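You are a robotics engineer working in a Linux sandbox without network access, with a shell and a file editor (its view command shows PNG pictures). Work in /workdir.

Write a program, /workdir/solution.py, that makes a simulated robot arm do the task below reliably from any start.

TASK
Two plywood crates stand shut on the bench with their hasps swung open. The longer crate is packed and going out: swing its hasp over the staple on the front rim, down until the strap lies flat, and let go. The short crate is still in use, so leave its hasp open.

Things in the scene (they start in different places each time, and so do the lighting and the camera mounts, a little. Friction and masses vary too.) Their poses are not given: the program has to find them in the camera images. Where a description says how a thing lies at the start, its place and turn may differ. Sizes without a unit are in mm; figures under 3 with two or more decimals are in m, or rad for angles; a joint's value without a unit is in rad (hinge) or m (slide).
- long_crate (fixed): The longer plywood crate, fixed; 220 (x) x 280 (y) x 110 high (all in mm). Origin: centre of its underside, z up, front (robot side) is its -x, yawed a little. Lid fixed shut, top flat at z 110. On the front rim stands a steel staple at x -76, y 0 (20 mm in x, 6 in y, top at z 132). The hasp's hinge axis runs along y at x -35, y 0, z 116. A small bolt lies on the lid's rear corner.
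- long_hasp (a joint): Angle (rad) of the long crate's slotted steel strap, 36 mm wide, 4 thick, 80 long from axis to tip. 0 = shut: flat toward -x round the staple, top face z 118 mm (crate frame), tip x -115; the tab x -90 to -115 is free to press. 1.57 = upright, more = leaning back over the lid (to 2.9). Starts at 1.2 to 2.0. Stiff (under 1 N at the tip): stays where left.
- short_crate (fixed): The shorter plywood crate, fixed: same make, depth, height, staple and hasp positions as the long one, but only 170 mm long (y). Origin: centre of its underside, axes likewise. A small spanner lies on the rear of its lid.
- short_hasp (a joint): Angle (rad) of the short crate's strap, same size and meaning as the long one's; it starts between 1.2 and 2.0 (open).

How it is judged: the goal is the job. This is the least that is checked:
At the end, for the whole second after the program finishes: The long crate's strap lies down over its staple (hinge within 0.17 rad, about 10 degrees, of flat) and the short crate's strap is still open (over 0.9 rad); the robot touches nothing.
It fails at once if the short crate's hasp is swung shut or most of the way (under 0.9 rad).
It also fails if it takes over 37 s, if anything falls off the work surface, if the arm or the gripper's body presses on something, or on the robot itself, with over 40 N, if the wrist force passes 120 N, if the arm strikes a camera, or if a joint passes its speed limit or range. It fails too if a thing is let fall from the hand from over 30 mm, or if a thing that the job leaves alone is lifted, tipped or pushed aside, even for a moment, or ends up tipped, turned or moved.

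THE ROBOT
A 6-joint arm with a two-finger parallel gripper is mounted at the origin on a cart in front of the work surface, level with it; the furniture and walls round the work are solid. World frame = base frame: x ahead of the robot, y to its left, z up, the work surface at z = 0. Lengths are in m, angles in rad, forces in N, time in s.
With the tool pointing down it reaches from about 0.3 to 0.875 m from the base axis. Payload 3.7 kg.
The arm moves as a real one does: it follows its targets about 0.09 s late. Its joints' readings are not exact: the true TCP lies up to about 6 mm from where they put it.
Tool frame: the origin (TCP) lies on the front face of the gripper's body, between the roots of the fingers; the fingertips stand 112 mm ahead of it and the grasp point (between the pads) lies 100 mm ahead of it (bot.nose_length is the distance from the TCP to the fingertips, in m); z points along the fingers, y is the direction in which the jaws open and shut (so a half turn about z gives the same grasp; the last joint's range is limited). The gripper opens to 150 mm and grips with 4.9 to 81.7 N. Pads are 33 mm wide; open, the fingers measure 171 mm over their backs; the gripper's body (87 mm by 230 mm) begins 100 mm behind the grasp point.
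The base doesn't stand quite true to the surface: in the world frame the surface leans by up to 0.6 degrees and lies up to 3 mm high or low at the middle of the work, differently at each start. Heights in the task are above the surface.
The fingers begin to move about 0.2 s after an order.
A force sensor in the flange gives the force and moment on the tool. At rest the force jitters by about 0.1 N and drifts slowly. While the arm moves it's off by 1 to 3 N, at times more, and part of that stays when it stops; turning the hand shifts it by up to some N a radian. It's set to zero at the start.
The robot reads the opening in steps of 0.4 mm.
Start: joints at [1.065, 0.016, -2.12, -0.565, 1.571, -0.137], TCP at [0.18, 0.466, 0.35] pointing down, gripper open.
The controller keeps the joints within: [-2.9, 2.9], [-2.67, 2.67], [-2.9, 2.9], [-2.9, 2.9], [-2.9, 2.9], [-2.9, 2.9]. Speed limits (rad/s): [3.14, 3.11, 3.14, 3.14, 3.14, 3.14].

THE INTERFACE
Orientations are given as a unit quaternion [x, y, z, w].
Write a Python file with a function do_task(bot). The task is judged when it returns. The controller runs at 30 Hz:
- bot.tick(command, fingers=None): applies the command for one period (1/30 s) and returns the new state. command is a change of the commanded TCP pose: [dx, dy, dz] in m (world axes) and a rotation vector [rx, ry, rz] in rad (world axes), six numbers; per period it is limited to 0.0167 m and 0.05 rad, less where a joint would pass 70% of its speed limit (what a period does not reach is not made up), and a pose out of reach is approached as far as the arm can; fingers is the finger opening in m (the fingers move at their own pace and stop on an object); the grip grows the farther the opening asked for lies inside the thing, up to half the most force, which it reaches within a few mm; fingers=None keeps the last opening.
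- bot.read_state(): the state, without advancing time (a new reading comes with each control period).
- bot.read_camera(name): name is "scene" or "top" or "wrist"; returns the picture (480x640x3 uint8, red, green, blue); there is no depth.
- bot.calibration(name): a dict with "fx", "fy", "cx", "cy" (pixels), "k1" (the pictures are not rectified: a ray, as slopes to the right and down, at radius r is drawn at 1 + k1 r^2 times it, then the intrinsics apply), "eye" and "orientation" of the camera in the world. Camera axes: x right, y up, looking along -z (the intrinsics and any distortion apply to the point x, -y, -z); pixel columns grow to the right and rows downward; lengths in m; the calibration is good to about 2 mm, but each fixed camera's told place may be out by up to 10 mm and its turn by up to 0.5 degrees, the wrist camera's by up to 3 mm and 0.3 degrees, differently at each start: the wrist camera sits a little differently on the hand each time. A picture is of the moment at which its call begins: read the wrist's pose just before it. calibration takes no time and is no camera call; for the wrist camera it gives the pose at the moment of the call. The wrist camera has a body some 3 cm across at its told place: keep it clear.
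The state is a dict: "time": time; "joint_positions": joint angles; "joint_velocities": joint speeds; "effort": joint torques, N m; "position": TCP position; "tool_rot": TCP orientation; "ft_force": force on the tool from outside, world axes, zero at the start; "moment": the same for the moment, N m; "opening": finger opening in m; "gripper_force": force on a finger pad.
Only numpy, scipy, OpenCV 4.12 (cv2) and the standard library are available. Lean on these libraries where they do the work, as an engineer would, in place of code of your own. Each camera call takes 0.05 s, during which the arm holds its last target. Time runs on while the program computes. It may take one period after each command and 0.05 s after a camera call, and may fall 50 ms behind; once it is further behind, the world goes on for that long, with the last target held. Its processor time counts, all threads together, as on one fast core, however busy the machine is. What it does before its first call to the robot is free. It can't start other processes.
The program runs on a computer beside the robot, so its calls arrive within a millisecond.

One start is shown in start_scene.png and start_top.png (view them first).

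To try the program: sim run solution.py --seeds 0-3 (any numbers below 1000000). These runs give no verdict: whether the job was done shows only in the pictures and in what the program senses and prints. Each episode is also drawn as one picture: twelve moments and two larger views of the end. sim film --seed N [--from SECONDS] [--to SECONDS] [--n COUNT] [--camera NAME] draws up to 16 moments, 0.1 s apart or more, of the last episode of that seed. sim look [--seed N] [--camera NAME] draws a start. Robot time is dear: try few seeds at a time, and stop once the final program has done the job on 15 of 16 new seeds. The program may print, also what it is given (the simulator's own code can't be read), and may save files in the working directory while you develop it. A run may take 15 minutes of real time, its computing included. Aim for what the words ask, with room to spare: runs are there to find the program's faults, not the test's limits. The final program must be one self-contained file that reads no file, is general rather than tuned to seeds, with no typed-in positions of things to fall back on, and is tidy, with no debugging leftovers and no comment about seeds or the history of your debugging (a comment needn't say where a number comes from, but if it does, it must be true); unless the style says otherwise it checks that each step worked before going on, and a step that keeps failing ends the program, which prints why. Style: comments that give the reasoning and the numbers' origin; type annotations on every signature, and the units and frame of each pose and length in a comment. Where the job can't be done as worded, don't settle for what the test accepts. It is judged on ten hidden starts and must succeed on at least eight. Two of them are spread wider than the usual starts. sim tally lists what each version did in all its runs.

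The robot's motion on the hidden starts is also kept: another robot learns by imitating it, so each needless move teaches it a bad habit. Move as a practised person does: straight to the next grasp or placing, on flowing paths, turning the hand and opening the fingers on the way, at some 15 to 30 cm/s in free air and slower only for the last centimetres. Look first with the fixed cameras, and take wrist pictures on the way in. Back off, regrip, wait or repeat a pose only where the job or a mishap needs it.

View /workdir/start_scene.png

View /workdir/start_top.png

```bash
cd /workdir; ls -la; sim --help; sim run --help; sim look --help; python3 -V; nproc
```

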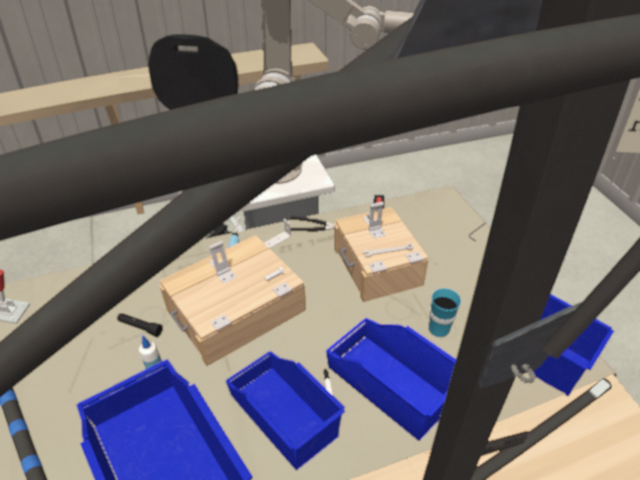

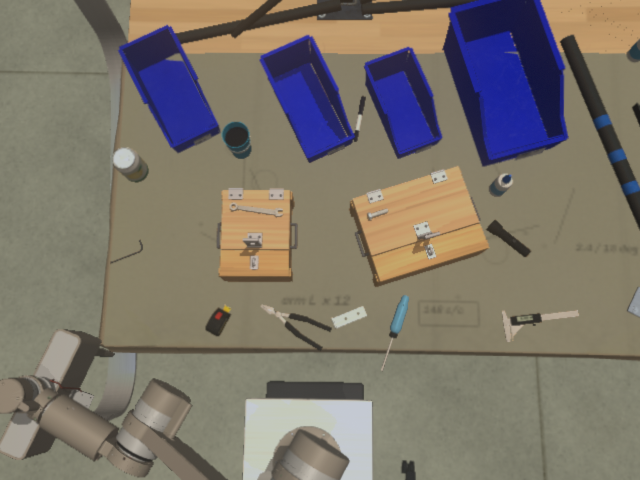

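```text
total 684
drwxr-xr-x  3 agent agent   4096 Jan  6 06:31 .
drwxr-xr-x 23 root  root    4096 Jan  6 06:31 ..
drwxr-xr-x  2 agent agent   4096 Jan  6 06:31 pics
-rw-r--r--  1 agent agent 374691 Jan  1  1970 start_scene.png
-rw-r--r--  1 agent agent 311145 Jan  1  1970 start_top.png
usage: sim [-h] {run,look,film,tally} ...

positional arguments:
  {run,look,film,tally}

options:
  -h, --help            show this help message and exit
usage: sim run [-h] [--seeds SEEDS] [--film] program

positional arguments:
  program

options:
  -h, --help     show this help message and exit
  --seeds SEEDS
  --film
usage: sim look [-h] [--seed SEED] [--camera CAMERA]

options:
  -h, --help       show this help message and exit
  --seed SEED
  --camera CAMERA
Python 3.13.15
4
```

```bash
cd /workdir; for s in 1 2 3 4 5 6; do sim look --seed $s --camera top; done; sim look --seed 1 --camera wrist;  sim look --seed 1; ls pics
```

```text
picture: /workdir/pics/look_1.png
picture: /workdir/pics/look_2.png
picture: /workdir/pics/look_3.png
picture: /workdir/pics/look_4.png
picture: /workdir/pics/look_5.png
picture: /workdir/pics/look_6.png
picture: /workdir/pics/look_7.png
picture: /workdir/pics/look_8.png
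look_1.png
look_2.png
look_3.png
look_4.png
look_5.png
look_6.png
look_7.png
look_8.png
```

```bash
cd /workdir; python3 -c "
import cv2,numpy as np
I=[cv2.imread(f'pics/look_{i}.png') for i in range(1,9)]
print([i.shape for i in I])
cv2.imwrite('m.png',np.vstack([np.hstack(I[i:i+2]) for i in (0,2,4,6)]))"
```

View /workdir/m.png

```text
[(480, 640, 3), (480, 640, 3), (480, 640, 3), (480, 640, 3), (480, 640, 3), (480, 640, 3), (480, 640, 3), (480, 640, 3)]
```

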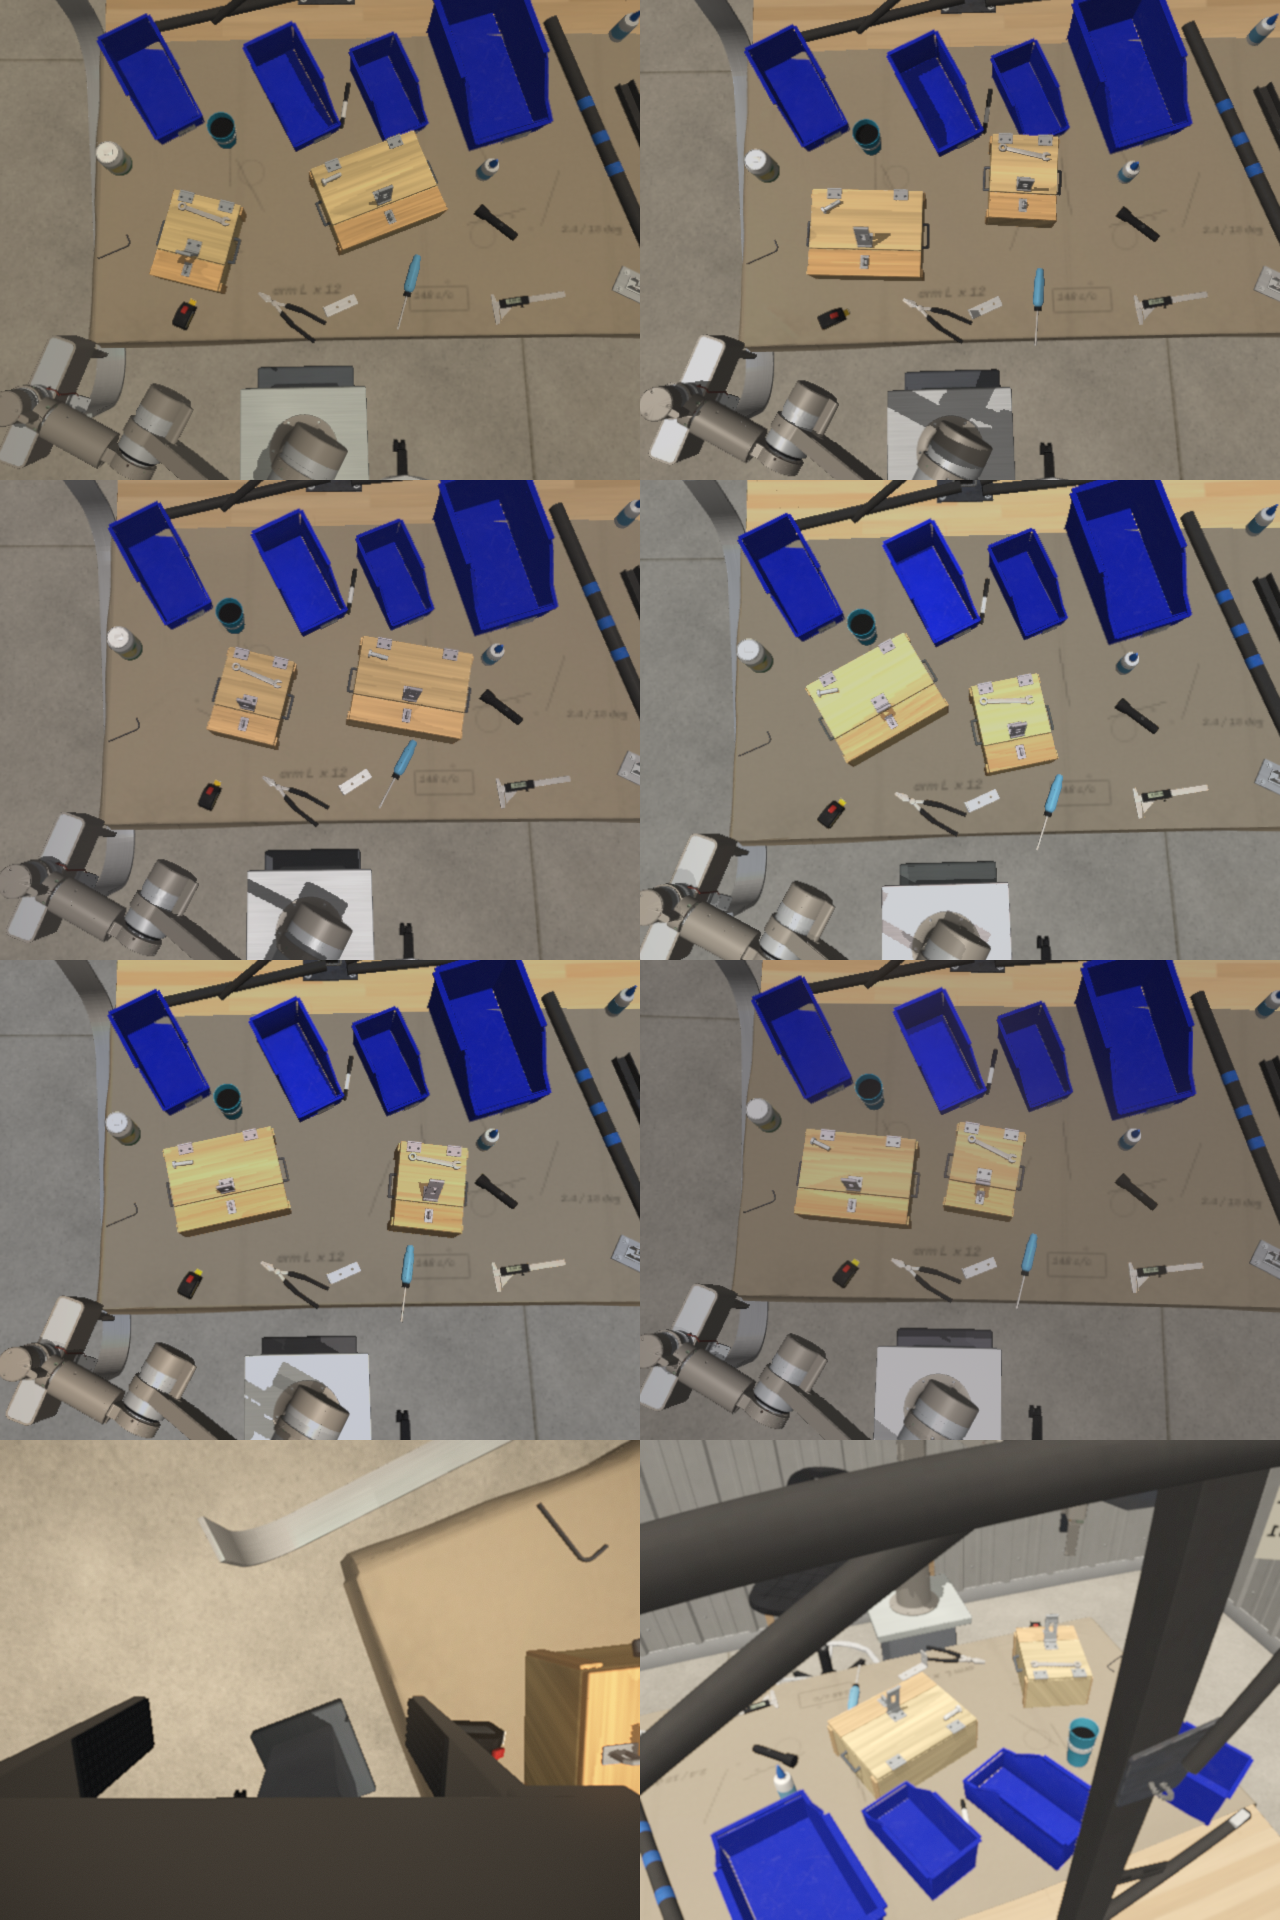

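```bash
cd /workdir; mkdir -p data; cat > probe.py <<'E'
import pickle,glob,numpy as np
def do_task(bot):
    d={'s':bot.read_state()}
    for n in ('top','scene','wrist'):
        d[n]=(bot.calibration(n),bot.read_camera(n))
        print(n,d[n][0])
    print(d['s'],bot.nose_length)
    pickle.dump(d,open(f'/workdir/data/p{len(glob.glob("/workdir/data/p*"))}.pkl','wb'))
E
sim run probe.py --seeds 1-2; ls data
```

```text
seed 1: ran (1.45 s)
  peaks (forces smoothed over 0.04 s; joint_speed as a share of its limit): {'wrist_N': 0.03, 'joint_speed': 0.0}
  printed:
    top {'fx': 611.7888385206143, 'fy': 611.7888385206143, 'cx': 314.2456083205219, 'cy': 239.6378758409318, 'k1': 0.06407098770952666, 'eye': array([ 0.2834059 , -0.01739442,  1.59408947]), 'orientation': array([-0.05155517,  0.05280873,  0.71181775, -0.69847605])}
    scene {'fx': 529.5630287069081, 'fy': 529.5630287069081, 'cx': 322.5927717441652, 'cy': 245.8578031842514, 'k1': -0.1209035341365778, 'eye': array([ 1.51772213, -0.34884564,  0.9980052 ]), 'orientation': array([0.33155191, 0.23538279, 0.52950372, 0.74450929])}
    wrist {'fx': 363.9504191251206, 'fy': 363.9504191251206, 'cx': 323.5920381722025, 'cy': 239.58030119156274, 'k1': -0.0020077760471106814, 'eye': array([0.23018811, 0.52327454, 0.4444548 ]), 'orientation': array([-0.10765264,  0.02039523, -0.1820901 ,  0.9771582 ])}
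    {'time': 0.0, 'joint_positions': array([ 1.06520423,  0.0161912 , -2.11963858, -0.56427894,  1.57080784,
           -0.13679768]), 'joint_velocities': array([-0.0002096 , -0.00228698, -0.00130973, -0.00069037,  0.00075381,
            0.00040849]), 'effort': array([-1.36837677e-01, -2.09619622e+01,  1.82353670e+01, -4.76497499e+00,
           -8.54962610e-03,  9.22704434e-03]), 'position': array([0.1801734 , 0.46630498, 0.35027133]), 'tool_rot': array([ 8.24769964e-01,  5.65468269e-01, -3.39909966e-04,  1.63755461e-04]), 'ft_force': array([0., 0., 0.]), 'moment': array([0.01316571, 0.00877663, 0.00496098]), 'gripper_force': 0.0, 'opening': 0.150084} 0.112
seed 2: ran (1.45 s)
  peaks (forces smoothed over 0.04 s; joint_speed as a share of its limit): {'wrist_N': 0.04, 'joint_speed': 0.0}
  printed:
    top {'fx': 611.7888385206143, 'fy': 611.7888385206143, 'cx': 314.2456083205219, 'cy': 239.6378758409318, 'k1': 0.06407098770952666, 'eye': array([ 0.25713424, -0.03897849,  1.62432523]), 'orientation': array([-0.06706201,  0.05778418,  0.71518025, -0.69331153])}
    scene {'fx': 529.5630287069081, 'fy': 529.5630287069081, 'cx': 322.5927717441652, 'cy': 245.8578031842514, 'k1': -0.1209035341365778, 'eye': array([ 1.48379449, -0.37304137,  1.01058324]), 'orientation': array([0.33282109, 0.22981852, 0.53963594, 0.73838108])}
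    wrist {'fx': 363.9504191251206, 'fy': 363.9504191251206, 'cx': 323.5920381722025, 'cy': 239.58030119156274, 'k1': -0.0020077760471106814, 'eye': array([0.23011979, 0.52316054, 0.44377074]), 'orientation': array([-0.10821719,  0.02058206, -0.18207133,  0.97709541])}
    {'time': 0.0, 'joint_positions': array([ 1.06520787,  0.01640978, -2.12045813, -0.56427913,  1.57079972,
           -0.13679329]), 'joint_velocities': array([-0.00026543, -0.0002257 ,  0.00043726,  0.00028749,  0.00046457,
           -0.00067322]), 'effort': array([ 8.74572556e-03, -1.74647949e+01,  1.66290530e+01, -4.74421342e+00,
           -1.15229954e-02, -7.08759732e-03]), 'position': array([0.18004585, 0.46607553, 0.34976295]), 'tool_rot': array([ 8.24769902e-01,  5.65467776e-01, -8.02147380e-04,  3.99737827e-04]), 'ft_force': array([0., 0., 0.]), 'moment': array([-0.00020211,  0.00191269,  0.00144235]), 'gripper_force': 0.0, 'opening': 0.150084} 0.112
2 run
p0.pkl
p1.pkl
```

```bash
cd /workdir; python3 -c "
import pickle,numpy as np,cv2
from scipy.spatial.transform import Rotation as R
np.set_printoptions(precision=4,suppress=True)
o=[]
for i in (0,1):
  d=pickle.load(open(f'data/p{i}.pkl','rb'));s=d['s'];c=d['wrist'][0]
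  T=R.from_quat(s['tool_rot']);print(T.as_matrix());print(T.inv().apply(c['eye']-s['position']));print((T.inv()*R.from_quat(c['orientation'])).as_matrix())
  o.append(cv2.resize(d['top'][1][110:310,140:470,::-1],None,fx=4,fy=4,interpolation=cv2.INTER_CUBIC))
cv2.imwrite('m.png',np.vstack(o))
"; ls pics
```

View /workdir/m.png

```text
[[ 0.3605  0.9328 -0.0009]
 [ 0.9328 -0.3605 -0.0016]
 [-0.0018 -0.0002 -1.    ]]
[ 0.0711  0.0261 -0.0941]
[[ 0.0003  0.9761  0.2172]
 [ 1.     -0.0004  0.0005]
 [ 0.0006  0.2172 -0.9761]]
[[ 0.3605  0.9328 -0.0004]
 [ 0.9328 -0.3605 -0.0007]
 [-0.0007 -0.0001 -1.    ]]
[ 0.0711  0.0261 -0.0942]
[[ 0.0003  0.9762  0.2171]
 [ 1.     -0.0004  0.0005]
 [ 0.0005  0.2171 -0.9762]]
look_1.png
look_2.png
look_3.png
look_4.png
look_5.png
look_6.png
look_7.png
look_8.png
```

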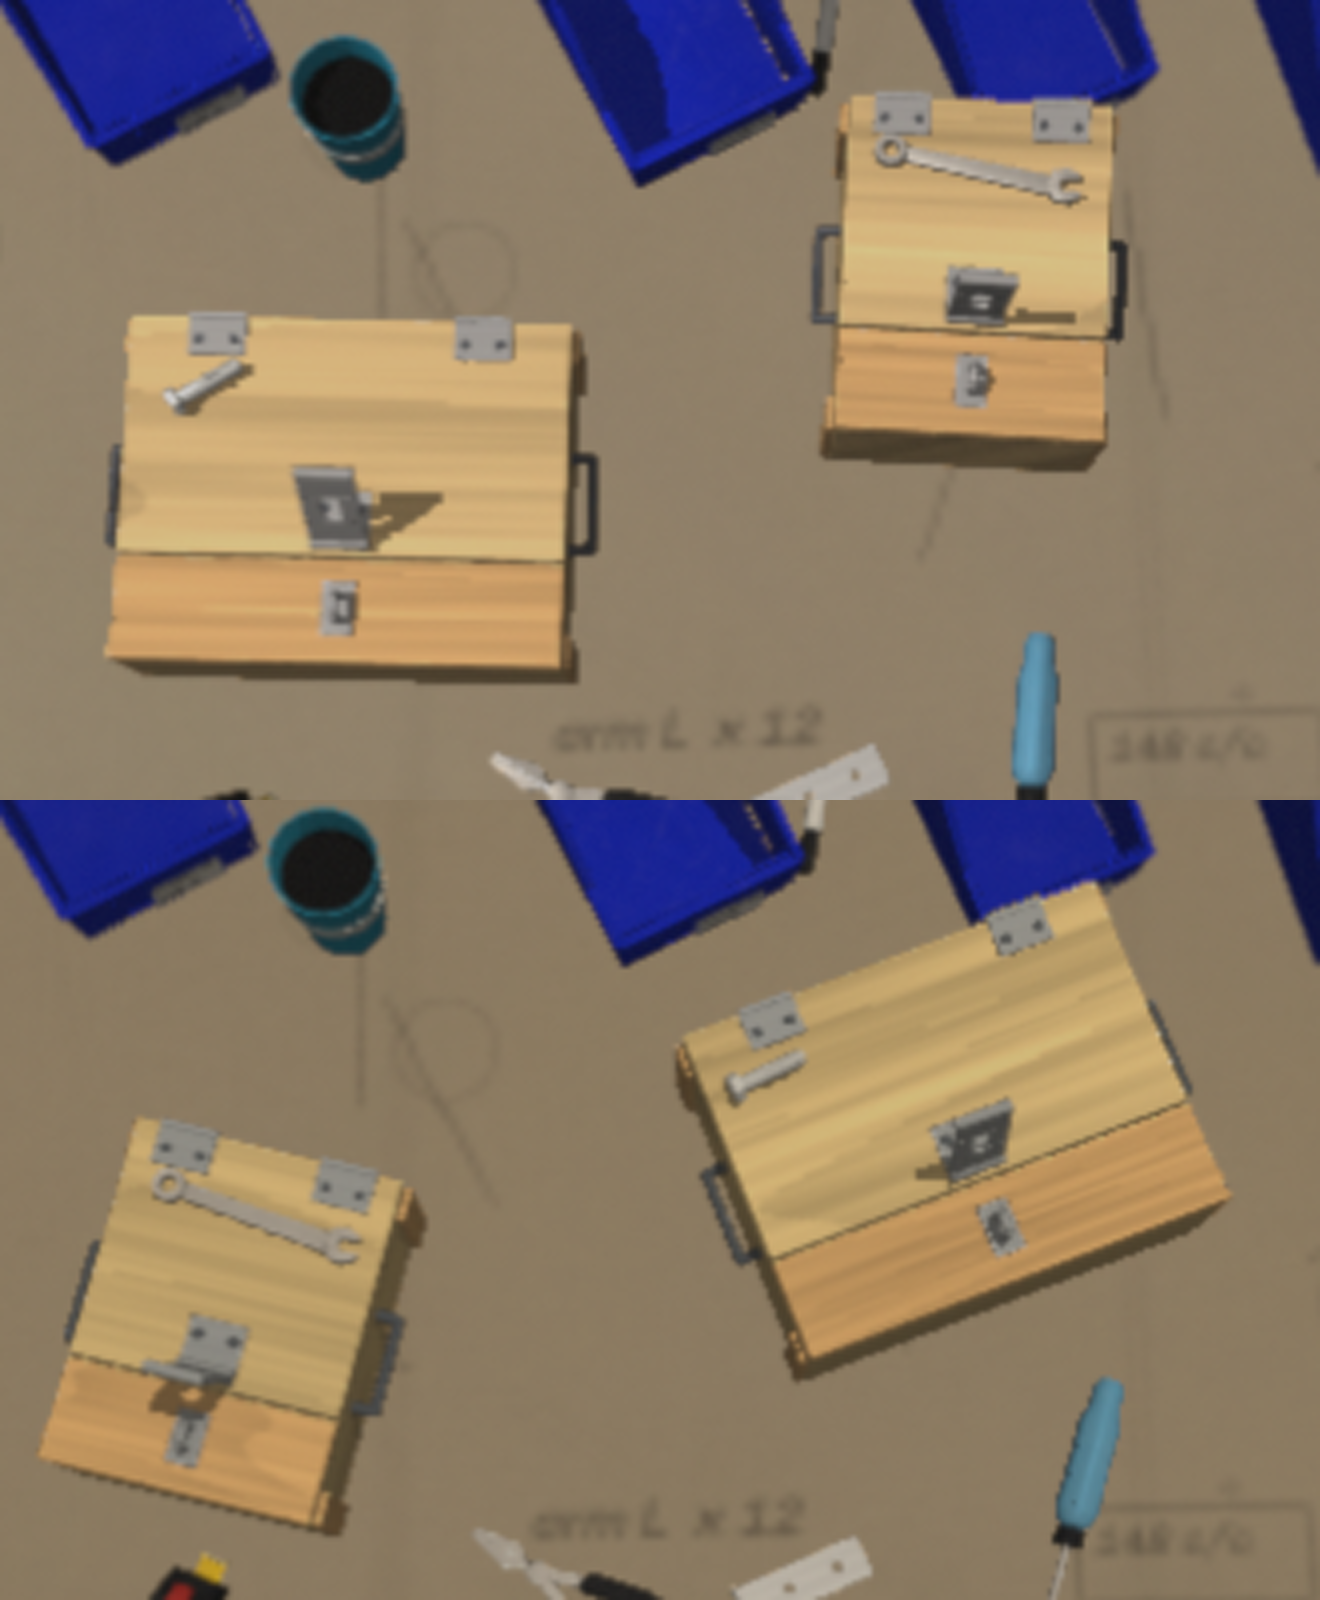

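```bash
cd /workdir; for s in $(seq 10 33); do sim look --seed $s --camera top; done >/dev/null; cat > vis.py <<'E'
from __future__ import annotations
import cv2, numpy as np
from dataclasses import dataclass
from scipy.spatial.transform import Rotation
LID_Z=.110; DEPTH=.22; LONG=.28; SHORT=.17
@dataclass
class View:
    image: np.ndarray
    cal: dict
    def project(self,p):
        c=self.cal
        q=(p-c['eye'])@Rotation.from_quat(c['orientation']).as_matrix()
        u,v=q[...,0]/-q[...,2],q[...,1]/q[...,2]
        k=1+c['k1']*(u*u+v*v)
        return np.stack([c['cx']+c['fx']*k*u,c['cy']+c['fy']*k*v],-1)
    def sample(self,p):
        return cv2.remap(self.image,self.project(p).astype(np.float32),None,cv2.INTER_LINEAR).astype(np.float32)
def wood(c): return np.maximum((c[...,0]+c[...,1])/2-c[...,2],0)
def find(view):
    g=.005
    xs,ys=np.arange(.15,1.05,g),np.arange(-.7,.7,g)
    X,Y=np.meshgrid(xs,ys,indexing='ij')
    w=wood(view.sample(np.dstack([X,Y,np.full_like(X,LID_Z)])))
    w=np.maximum(w,np.median(w))
    a=np.arange(-42,43)*g; A,B=np.meshgrid(a,a,indexing='ij'); out=[]
    for L in (LONG,SHORT):
        best=(-1e9,)
        for yaw in np.radians(np.arange(-60,61,4)):
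            c,s=np.cos(yaw),np.sin(yaw)
            d=np.maximum(abs(c*A+s*B)-DEPTH/2,abs(-s*A+c*B)-L/2)
            i=(d<0)&(d>-.025); o=(d>0)&(d<.025)
            r=cv2.filter2D(w,-1,(i/i.sum()-o/o.sum()).astype(np.float32))
            _,m,_,(j,k)=cv2.minMaxLoc(r)
            if m>best[0]: best=(m,xs[k],ys[j],yaw)
        out.append(best)
    return out
def corners(b,L):
    c,s=np.cos(b[3]),np.sin(b[3])
    return np.array([[b[1]+c*x-s*y,b[2]+s*x+c*y,LID_Z] for x,y in [(-.11,-L/2),(.11,-L/2),(.11,L/2),(-.11,L/2)]])
if __name__=='__main__':
    import pickle,time
    cal=pickle.load(open('data/p0.pkl','rb'))['top'][0]; o=[]
    for i in list(range(1,7))+list(range(9,33)):
        im=cv2.imread(f'pics/look_{i}.png');v=View(im[...,::-1].copy(),cal);t=time.process_time();r=find(v)
        print(i,np.round(r,2).tolist(),round(time.process_time()-t,2))
        for b,L,c in zip(r,(LONG,SHORT),((0,0,255),(0,255,0))): cv2.polylines(im,[v.project(corners(b,L)).round().astype(np.int32)],True,c)
        o.append(im[90:330,120:520])
    cv2.imwrite('m.png',np.vstack([np.hstack(o[i:i+5]) for i in range(0,30,5)]))
E
python3 vis.py
```

View /workdir/m.png

```text
1 [[31.49, 0.66, -0.19, 0.35], [29.17, 0.54, 0.28, -0.28]] 0.18
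2 [[36.47, 0.56, 0.2, 0.0], [31.12, 0.69, -0.2, -0.07]] 0.18
3 [[31.27, 0.61, -0.27, -0.21], [28.08, 0.6, 0.14, -0.28]] 0.18
4 [[33.33, 0.6, 0.17, 0.49], [34.57, 0.52, -0.17, 0.21]] 0.18
5 [[40.0, 0.59, 0.2, 0.21], [38.56, 0.56, -0.31, -0.14]] 0.18
6 [[27.15, 0.6, 0.23, -0.14], [24.69, 0.61, -0.1, -0.21]] 0.18
9 [[30.13, 0.6, 0.25, 0.21], [29.85, 0.68, -0.2, 0.0]] 0.18
10 [[29.62, 0.54, 0.13, -0.14], [27.41, 0.63, -0.25, -0.84]] 0.18
11 [[34.97, 0.58, 0.24, 0.28], [34.12, 0.67, -0.18, 0.42]] 0.17
12 [[26.39, 0.56, 0.19, 0.14], [27.42, 0.66, -0.23, -0.49]] 0.17
13 [[25.87, 0.65, -0.1, 0.35], [23.85, 0.52, 0.29, 0.28]] 0.17
14 [[33.68, 0.6, 0.17, -0.49], [34.99, 0.48, -0.26, 0.0]] 0.18
15 [[39.94, 0.62, 0.21, -0.49], [37.05, 0.64, -0.29, -0.07]] 0.19
16 [[30.29, 0.59, 0.28, 0.0], [29.29, 0.7, -0.22, -0.21]] 0.19
17 [[28.38, 0.59, -0.12, -0.21], [27.5, 0.6, 0.2, 0.14]] 0.18
18 [[33.24, 0.61, -0.18, 0.14], [26.77, 0.62, 0.27, -0.49]] 0.18
19 [[23.2, 0.63, -0.27, -0.07], [21.44, 0.58, 0.29, 0.28]] 0.17
20 [[29.68, 0.6, 0.25, -0.28], [31.89, 0.5, -0.23, -0.49]] 0.18
21 [[36.52, 0.55, -0.23, 0.21], [37.3, 0.58, 0.2, 0.0]] 0.17
22 [[29.28, 0.59, 0.15, -0.35], [24.98, 0.53, -0.24, -0.56]] 0.17
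23 [[29.17, 0.66, 0.22, -0.14], [27.79, 0.56, -0.22, -0.35]] 0.17
24 [[26.05, 0.6, 0.29, 0.28], [22.22, 0.58, -0.21, -0.21]] 0.17
25 [[33.24, 0.62, 0.19, 0.0], [29.72, 0.55, -0.25, -0.28]] 0.17
26 [[30.23, 0.57, -0.15, -0.49], [31.14, 0.58, 0.28, 0.0]] 0.18
27 [[31.64, 0.53, 0.27, 0.21], [30.81, 0.56, -0.08, 0.42]] 0.18
28 [[29.82, 0.58, 0.27, 0.0], [30.24, 0.65, -0.2, -0.35]] 0.18
29 [[25.84, 0.58, 0.15, -0.14], [28.21, 0.56, -0.26, -0.63]] 0.18
30 [[40.82, 0.6, 0.28, 0.42], [38.02, 0.51, -0.08, -0.21]] 0.17
31 [[28.89, 0.54, 0.28, 0.14], [27.41, 0.6, -0.24, -0.49]] 0.17
32 [[28.71, 0.64, -0.16, 0.35], [29.09, 0.51, 0.16, -0.14]] 0.18
```

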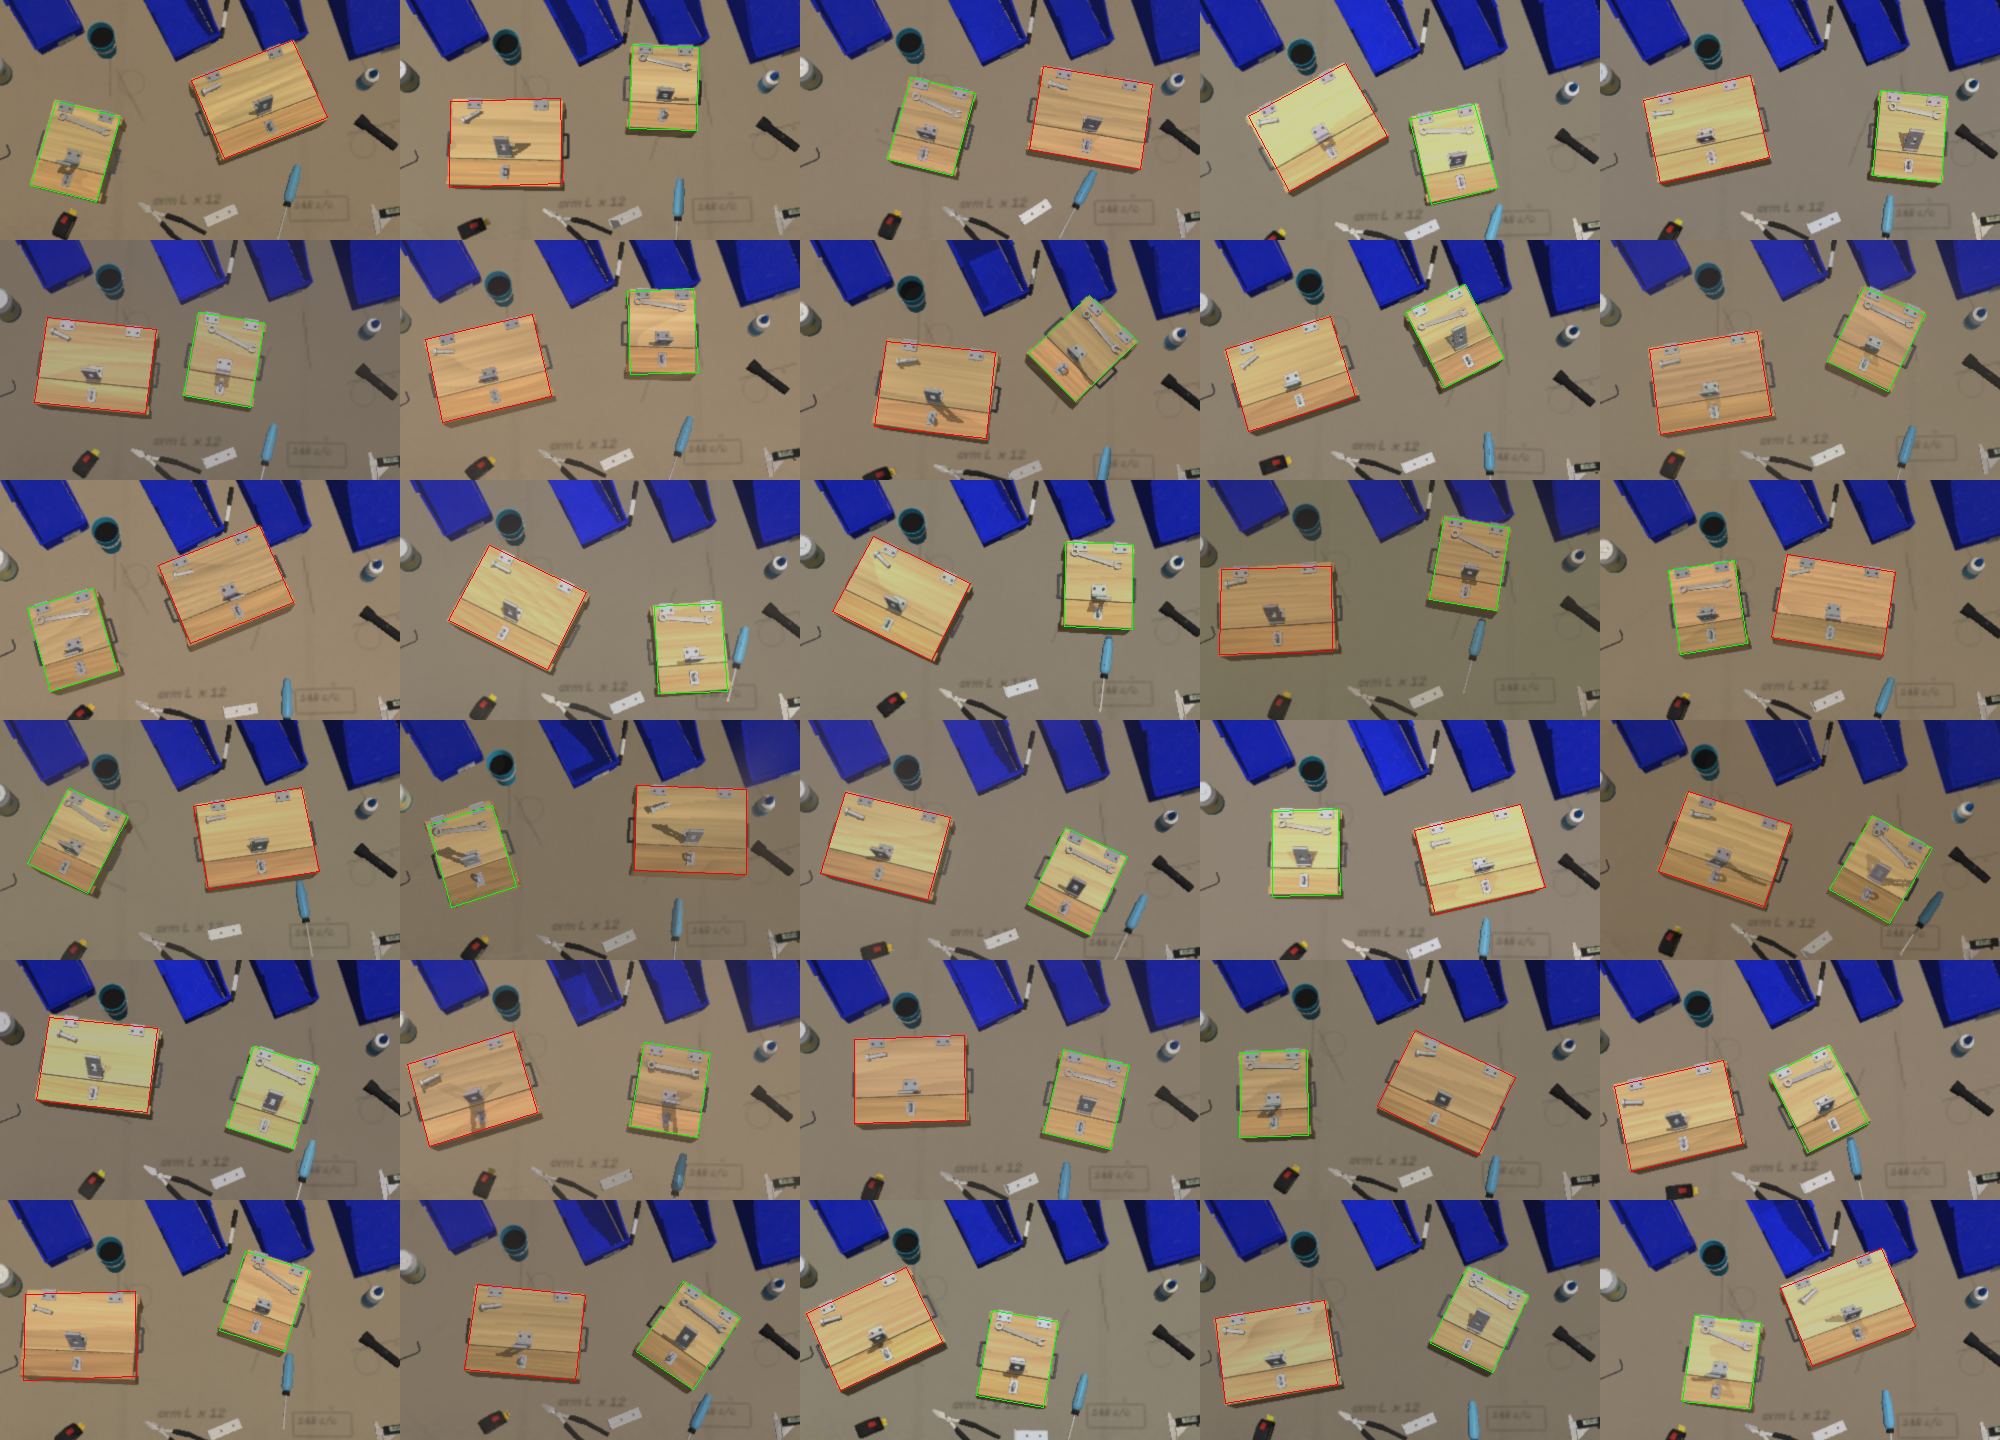

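```bash
cd /workdir; (sed '/^if __name__/,$d' vis.py; cat <<'E'
import pickle
def do_task(bot):
    top=View(bot.read_camera('top'),bot.calibration('top'))
    b=find(top)[0]; yaw=b[3]
    Rc=Rotation.from_euler('z',yaw); Rg=Rotation.from_euler('z',yaw+np.pi/2)*Rotation.from_euler('x',np.pi)
    s=bot.read_state(); p=s['position'].copy(); R=Rotation.from_quat(s['tool_rot']); pics=[]
    def shot():
        st=bot.read_state();c=bot.calibration('wrist');pics.append((st,c,bot.read_camera('wrist')))
    def go(q,T,shots=()):
        nonlocal p,R
        g=np.array([b[1],b[2],0])+Rc.apply(q)+[0,0,.112]; d=g-p; r=(Rg*R.inv()).as_rotvec(); n=int(T*30)
        u=np.linspace(0,1,n+1); u=np.diff(u*u*(3-2*u))
        for i,k in enumerate(u):
            bot.tick(np.r_[d*k,r*k],0.0)
            if i in [int(f*n) for f in shots]: shot()
        p,R=g,Rg
    go([0,0,.27],3.5,(.6,.7,.8))
    for _ in range(8): bot.tick(np.zeros(6))
    shot()
    go([.035,0,.215],.8,(.9,))
    go([-.11,0,.22],1.2,(.9,))
    pickle.dump(dict(top=(top.cal,top.image),b=b,pics=pics),open(f'/workdir/data/w{b[1]:.3f}_{b[2]:.3f}.pkl','wb'))
E
) > probe2.py; sim run probe2.py --seeds 2-4; sim run probe2.py --seeds 20; python3 -c "
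import pickle,glob,cv2,numpy as np
o=[np.vstack([p[2][...,::-1] for p in pickle.load(open(f,'rb'))['pics'][1:]]) for f in sorted(glob.glob('data/w*'))]
cv2.imwrite('m.png',cv2.resize(np.hstack(o),None,fx=.75,fy=.75,interpolation=cv2.INTER_AREA))"
```

View /workdir/m.png

```text
seed 2: ran (7.57 s, 0.16 s of it while the program computed)
  peaks (forces smoothed over 0.04 s; joint_speed as a share of its limit): {'wrist_N': 1.61, 'joint_speed': 0.17}
seed 3: ran (7.58 s, 0.17 s of it while the program computed)
  peaks (forces smoothed over 0.04 s; joint_speed as a share of its limit): {'wrist_N': 2.93, 'joint_speed': 0.31}
seed 4: ran (7.57 s, 0.15 s of it while the program computed)
  peaks (forces smoothed over 0.04 s; joint_speed as a share of its limit): {'wrist_N': 1.8, 'joint_speed': 0.25}
seed 2 drawn, picture: /workdir/pics/film_5_2.png
seed 3 drawn, picture: /workdir/pics/film_5_3.png
seed 4 drawn, picture: /workdir/pics/film_5_4.png
3 run
seed 20: ran (7.57 s, 0.15 s of it while the program computed)
  peaks (forces smoothed over 0.04 s; joint_speed as a share of its limit): {'wrist_N': 3.01, 'joint_speed': 0.34}
seed 20 drawn, picture: /workdir/pics/film_6_20.png
1 run
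```

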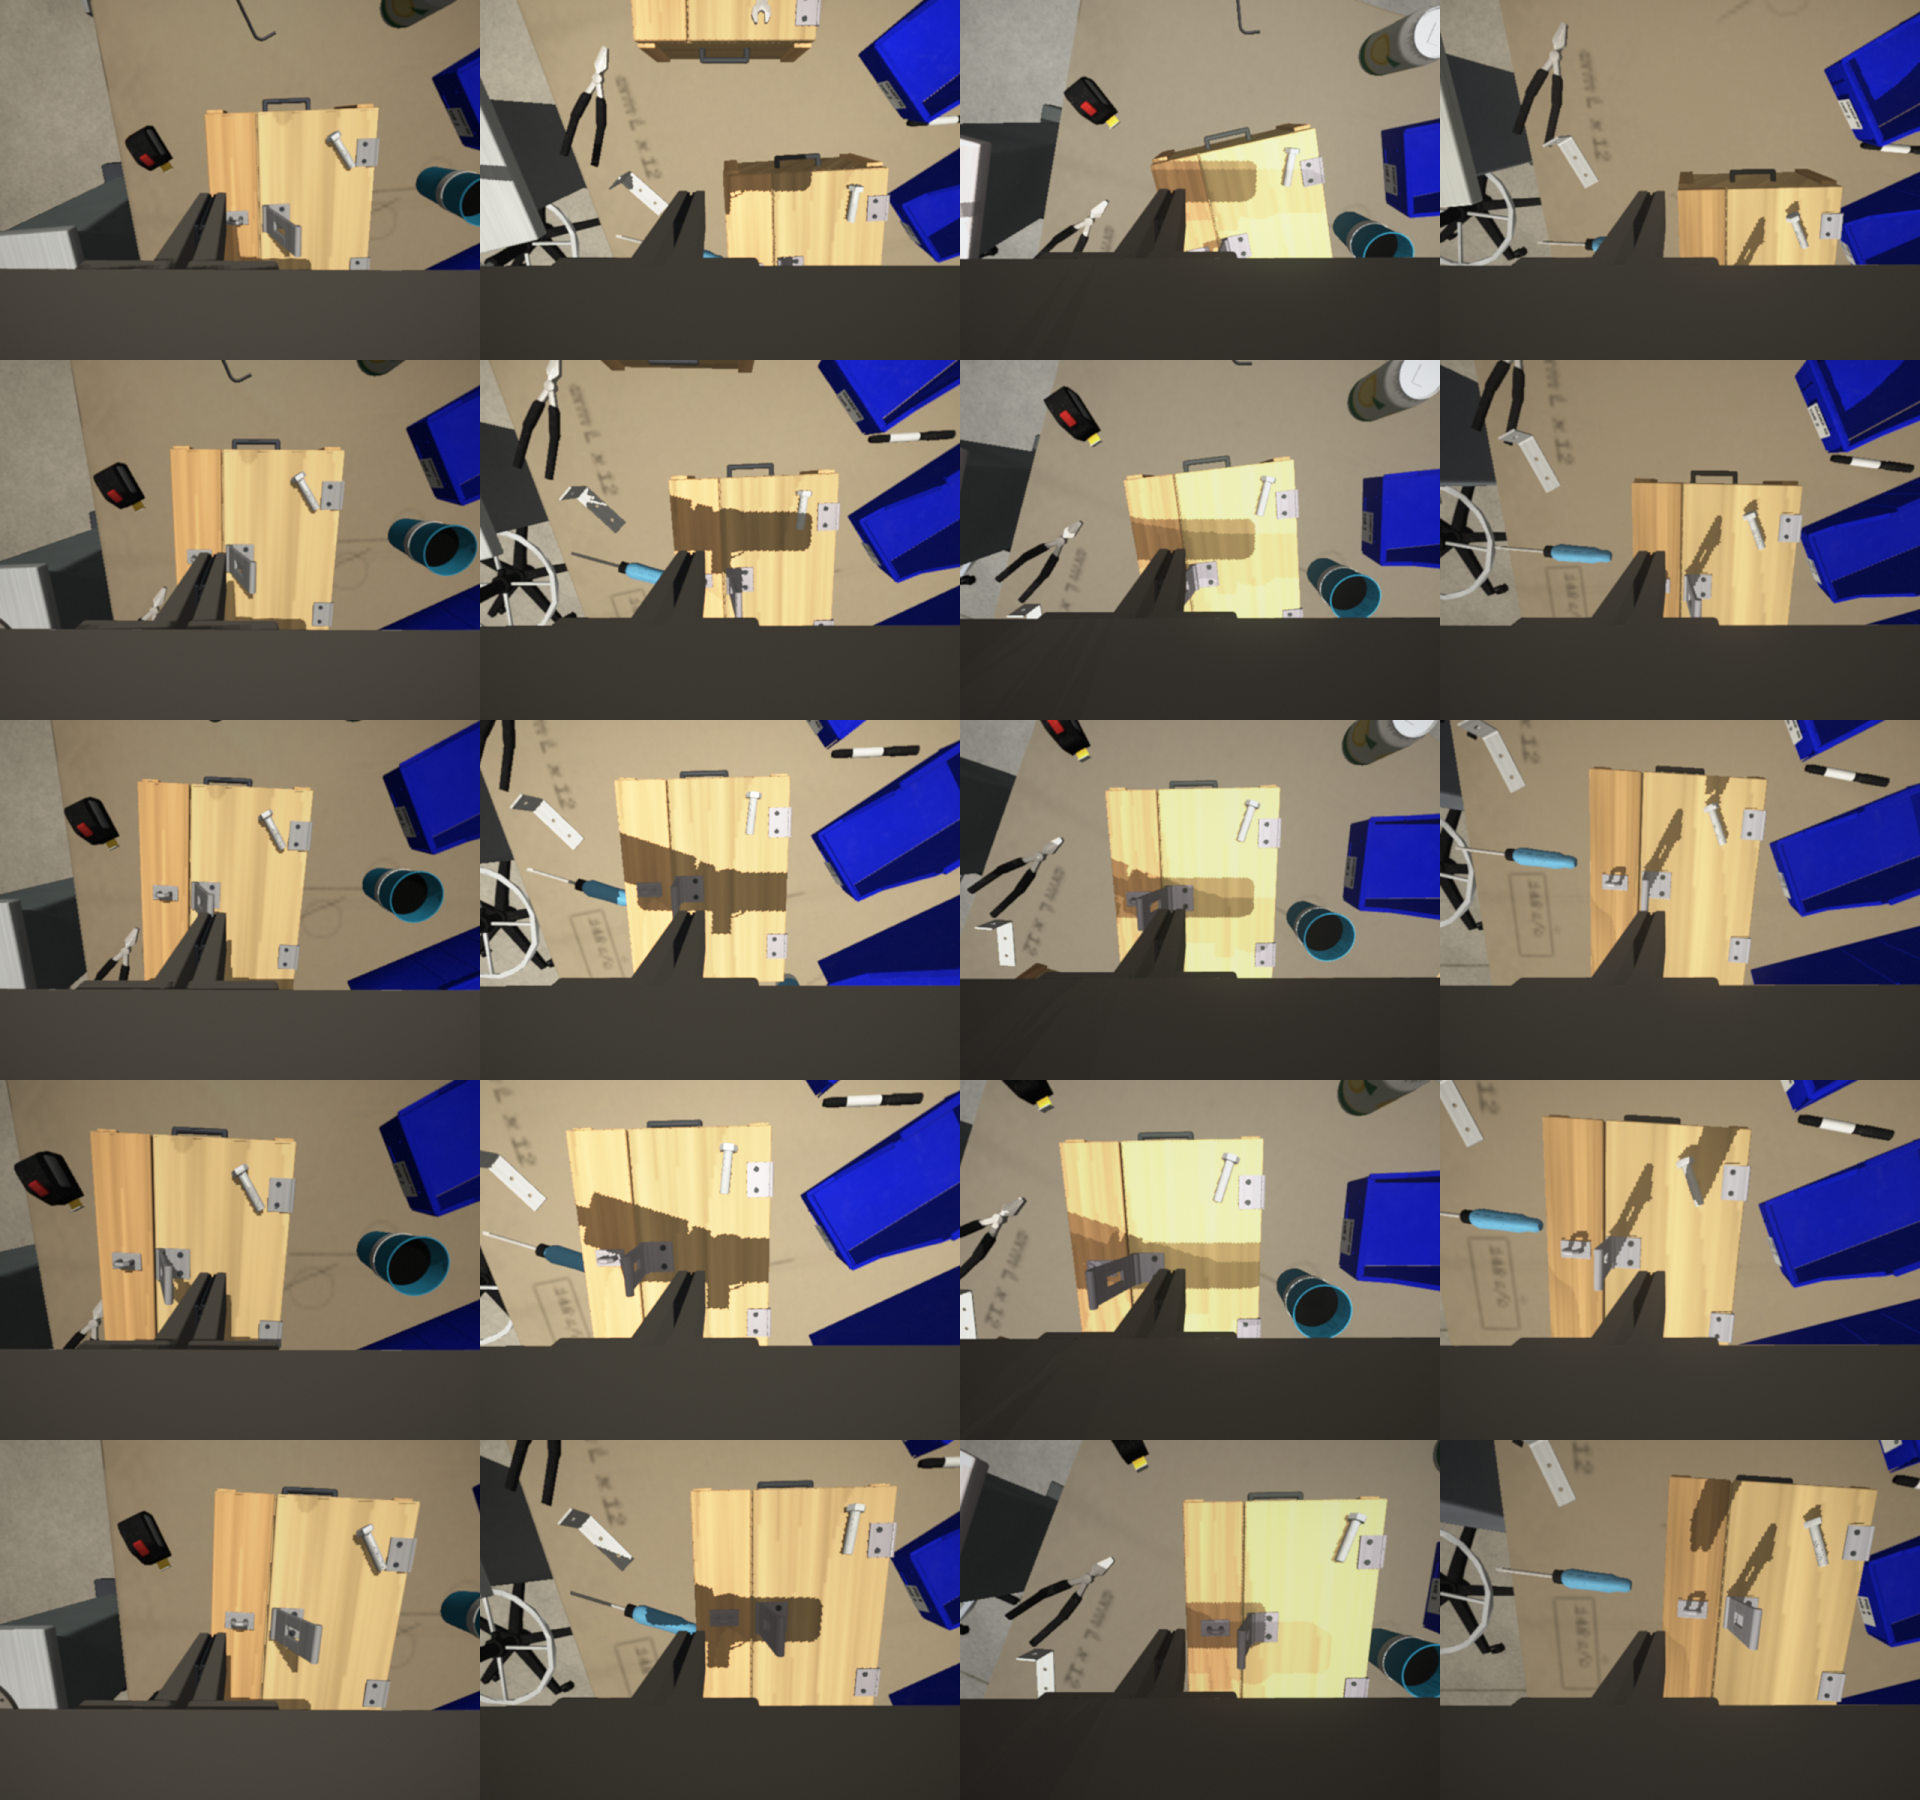

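```bash
cd /workdir; python3 -c "
import pickle,glob,cv2,numpy as np
o=[np.vstack([p[2][150:380,170:450,::-1] for p in pickle.load(open(f,'rb'))['pics'][4:]]) for f in sorted(glob.glob('data/w*'))]
a=np.hstack(o);a=(255*(a/255)**.6).astype('uint8')
cv2.imwrite('m.png',cv2.resize(a,None,fx=1.8,fy=1.8,interpolation=cv2.INTER_CUBIC))"
```

View /workdir/m.png

View /workdir/pics/film_5_3.png

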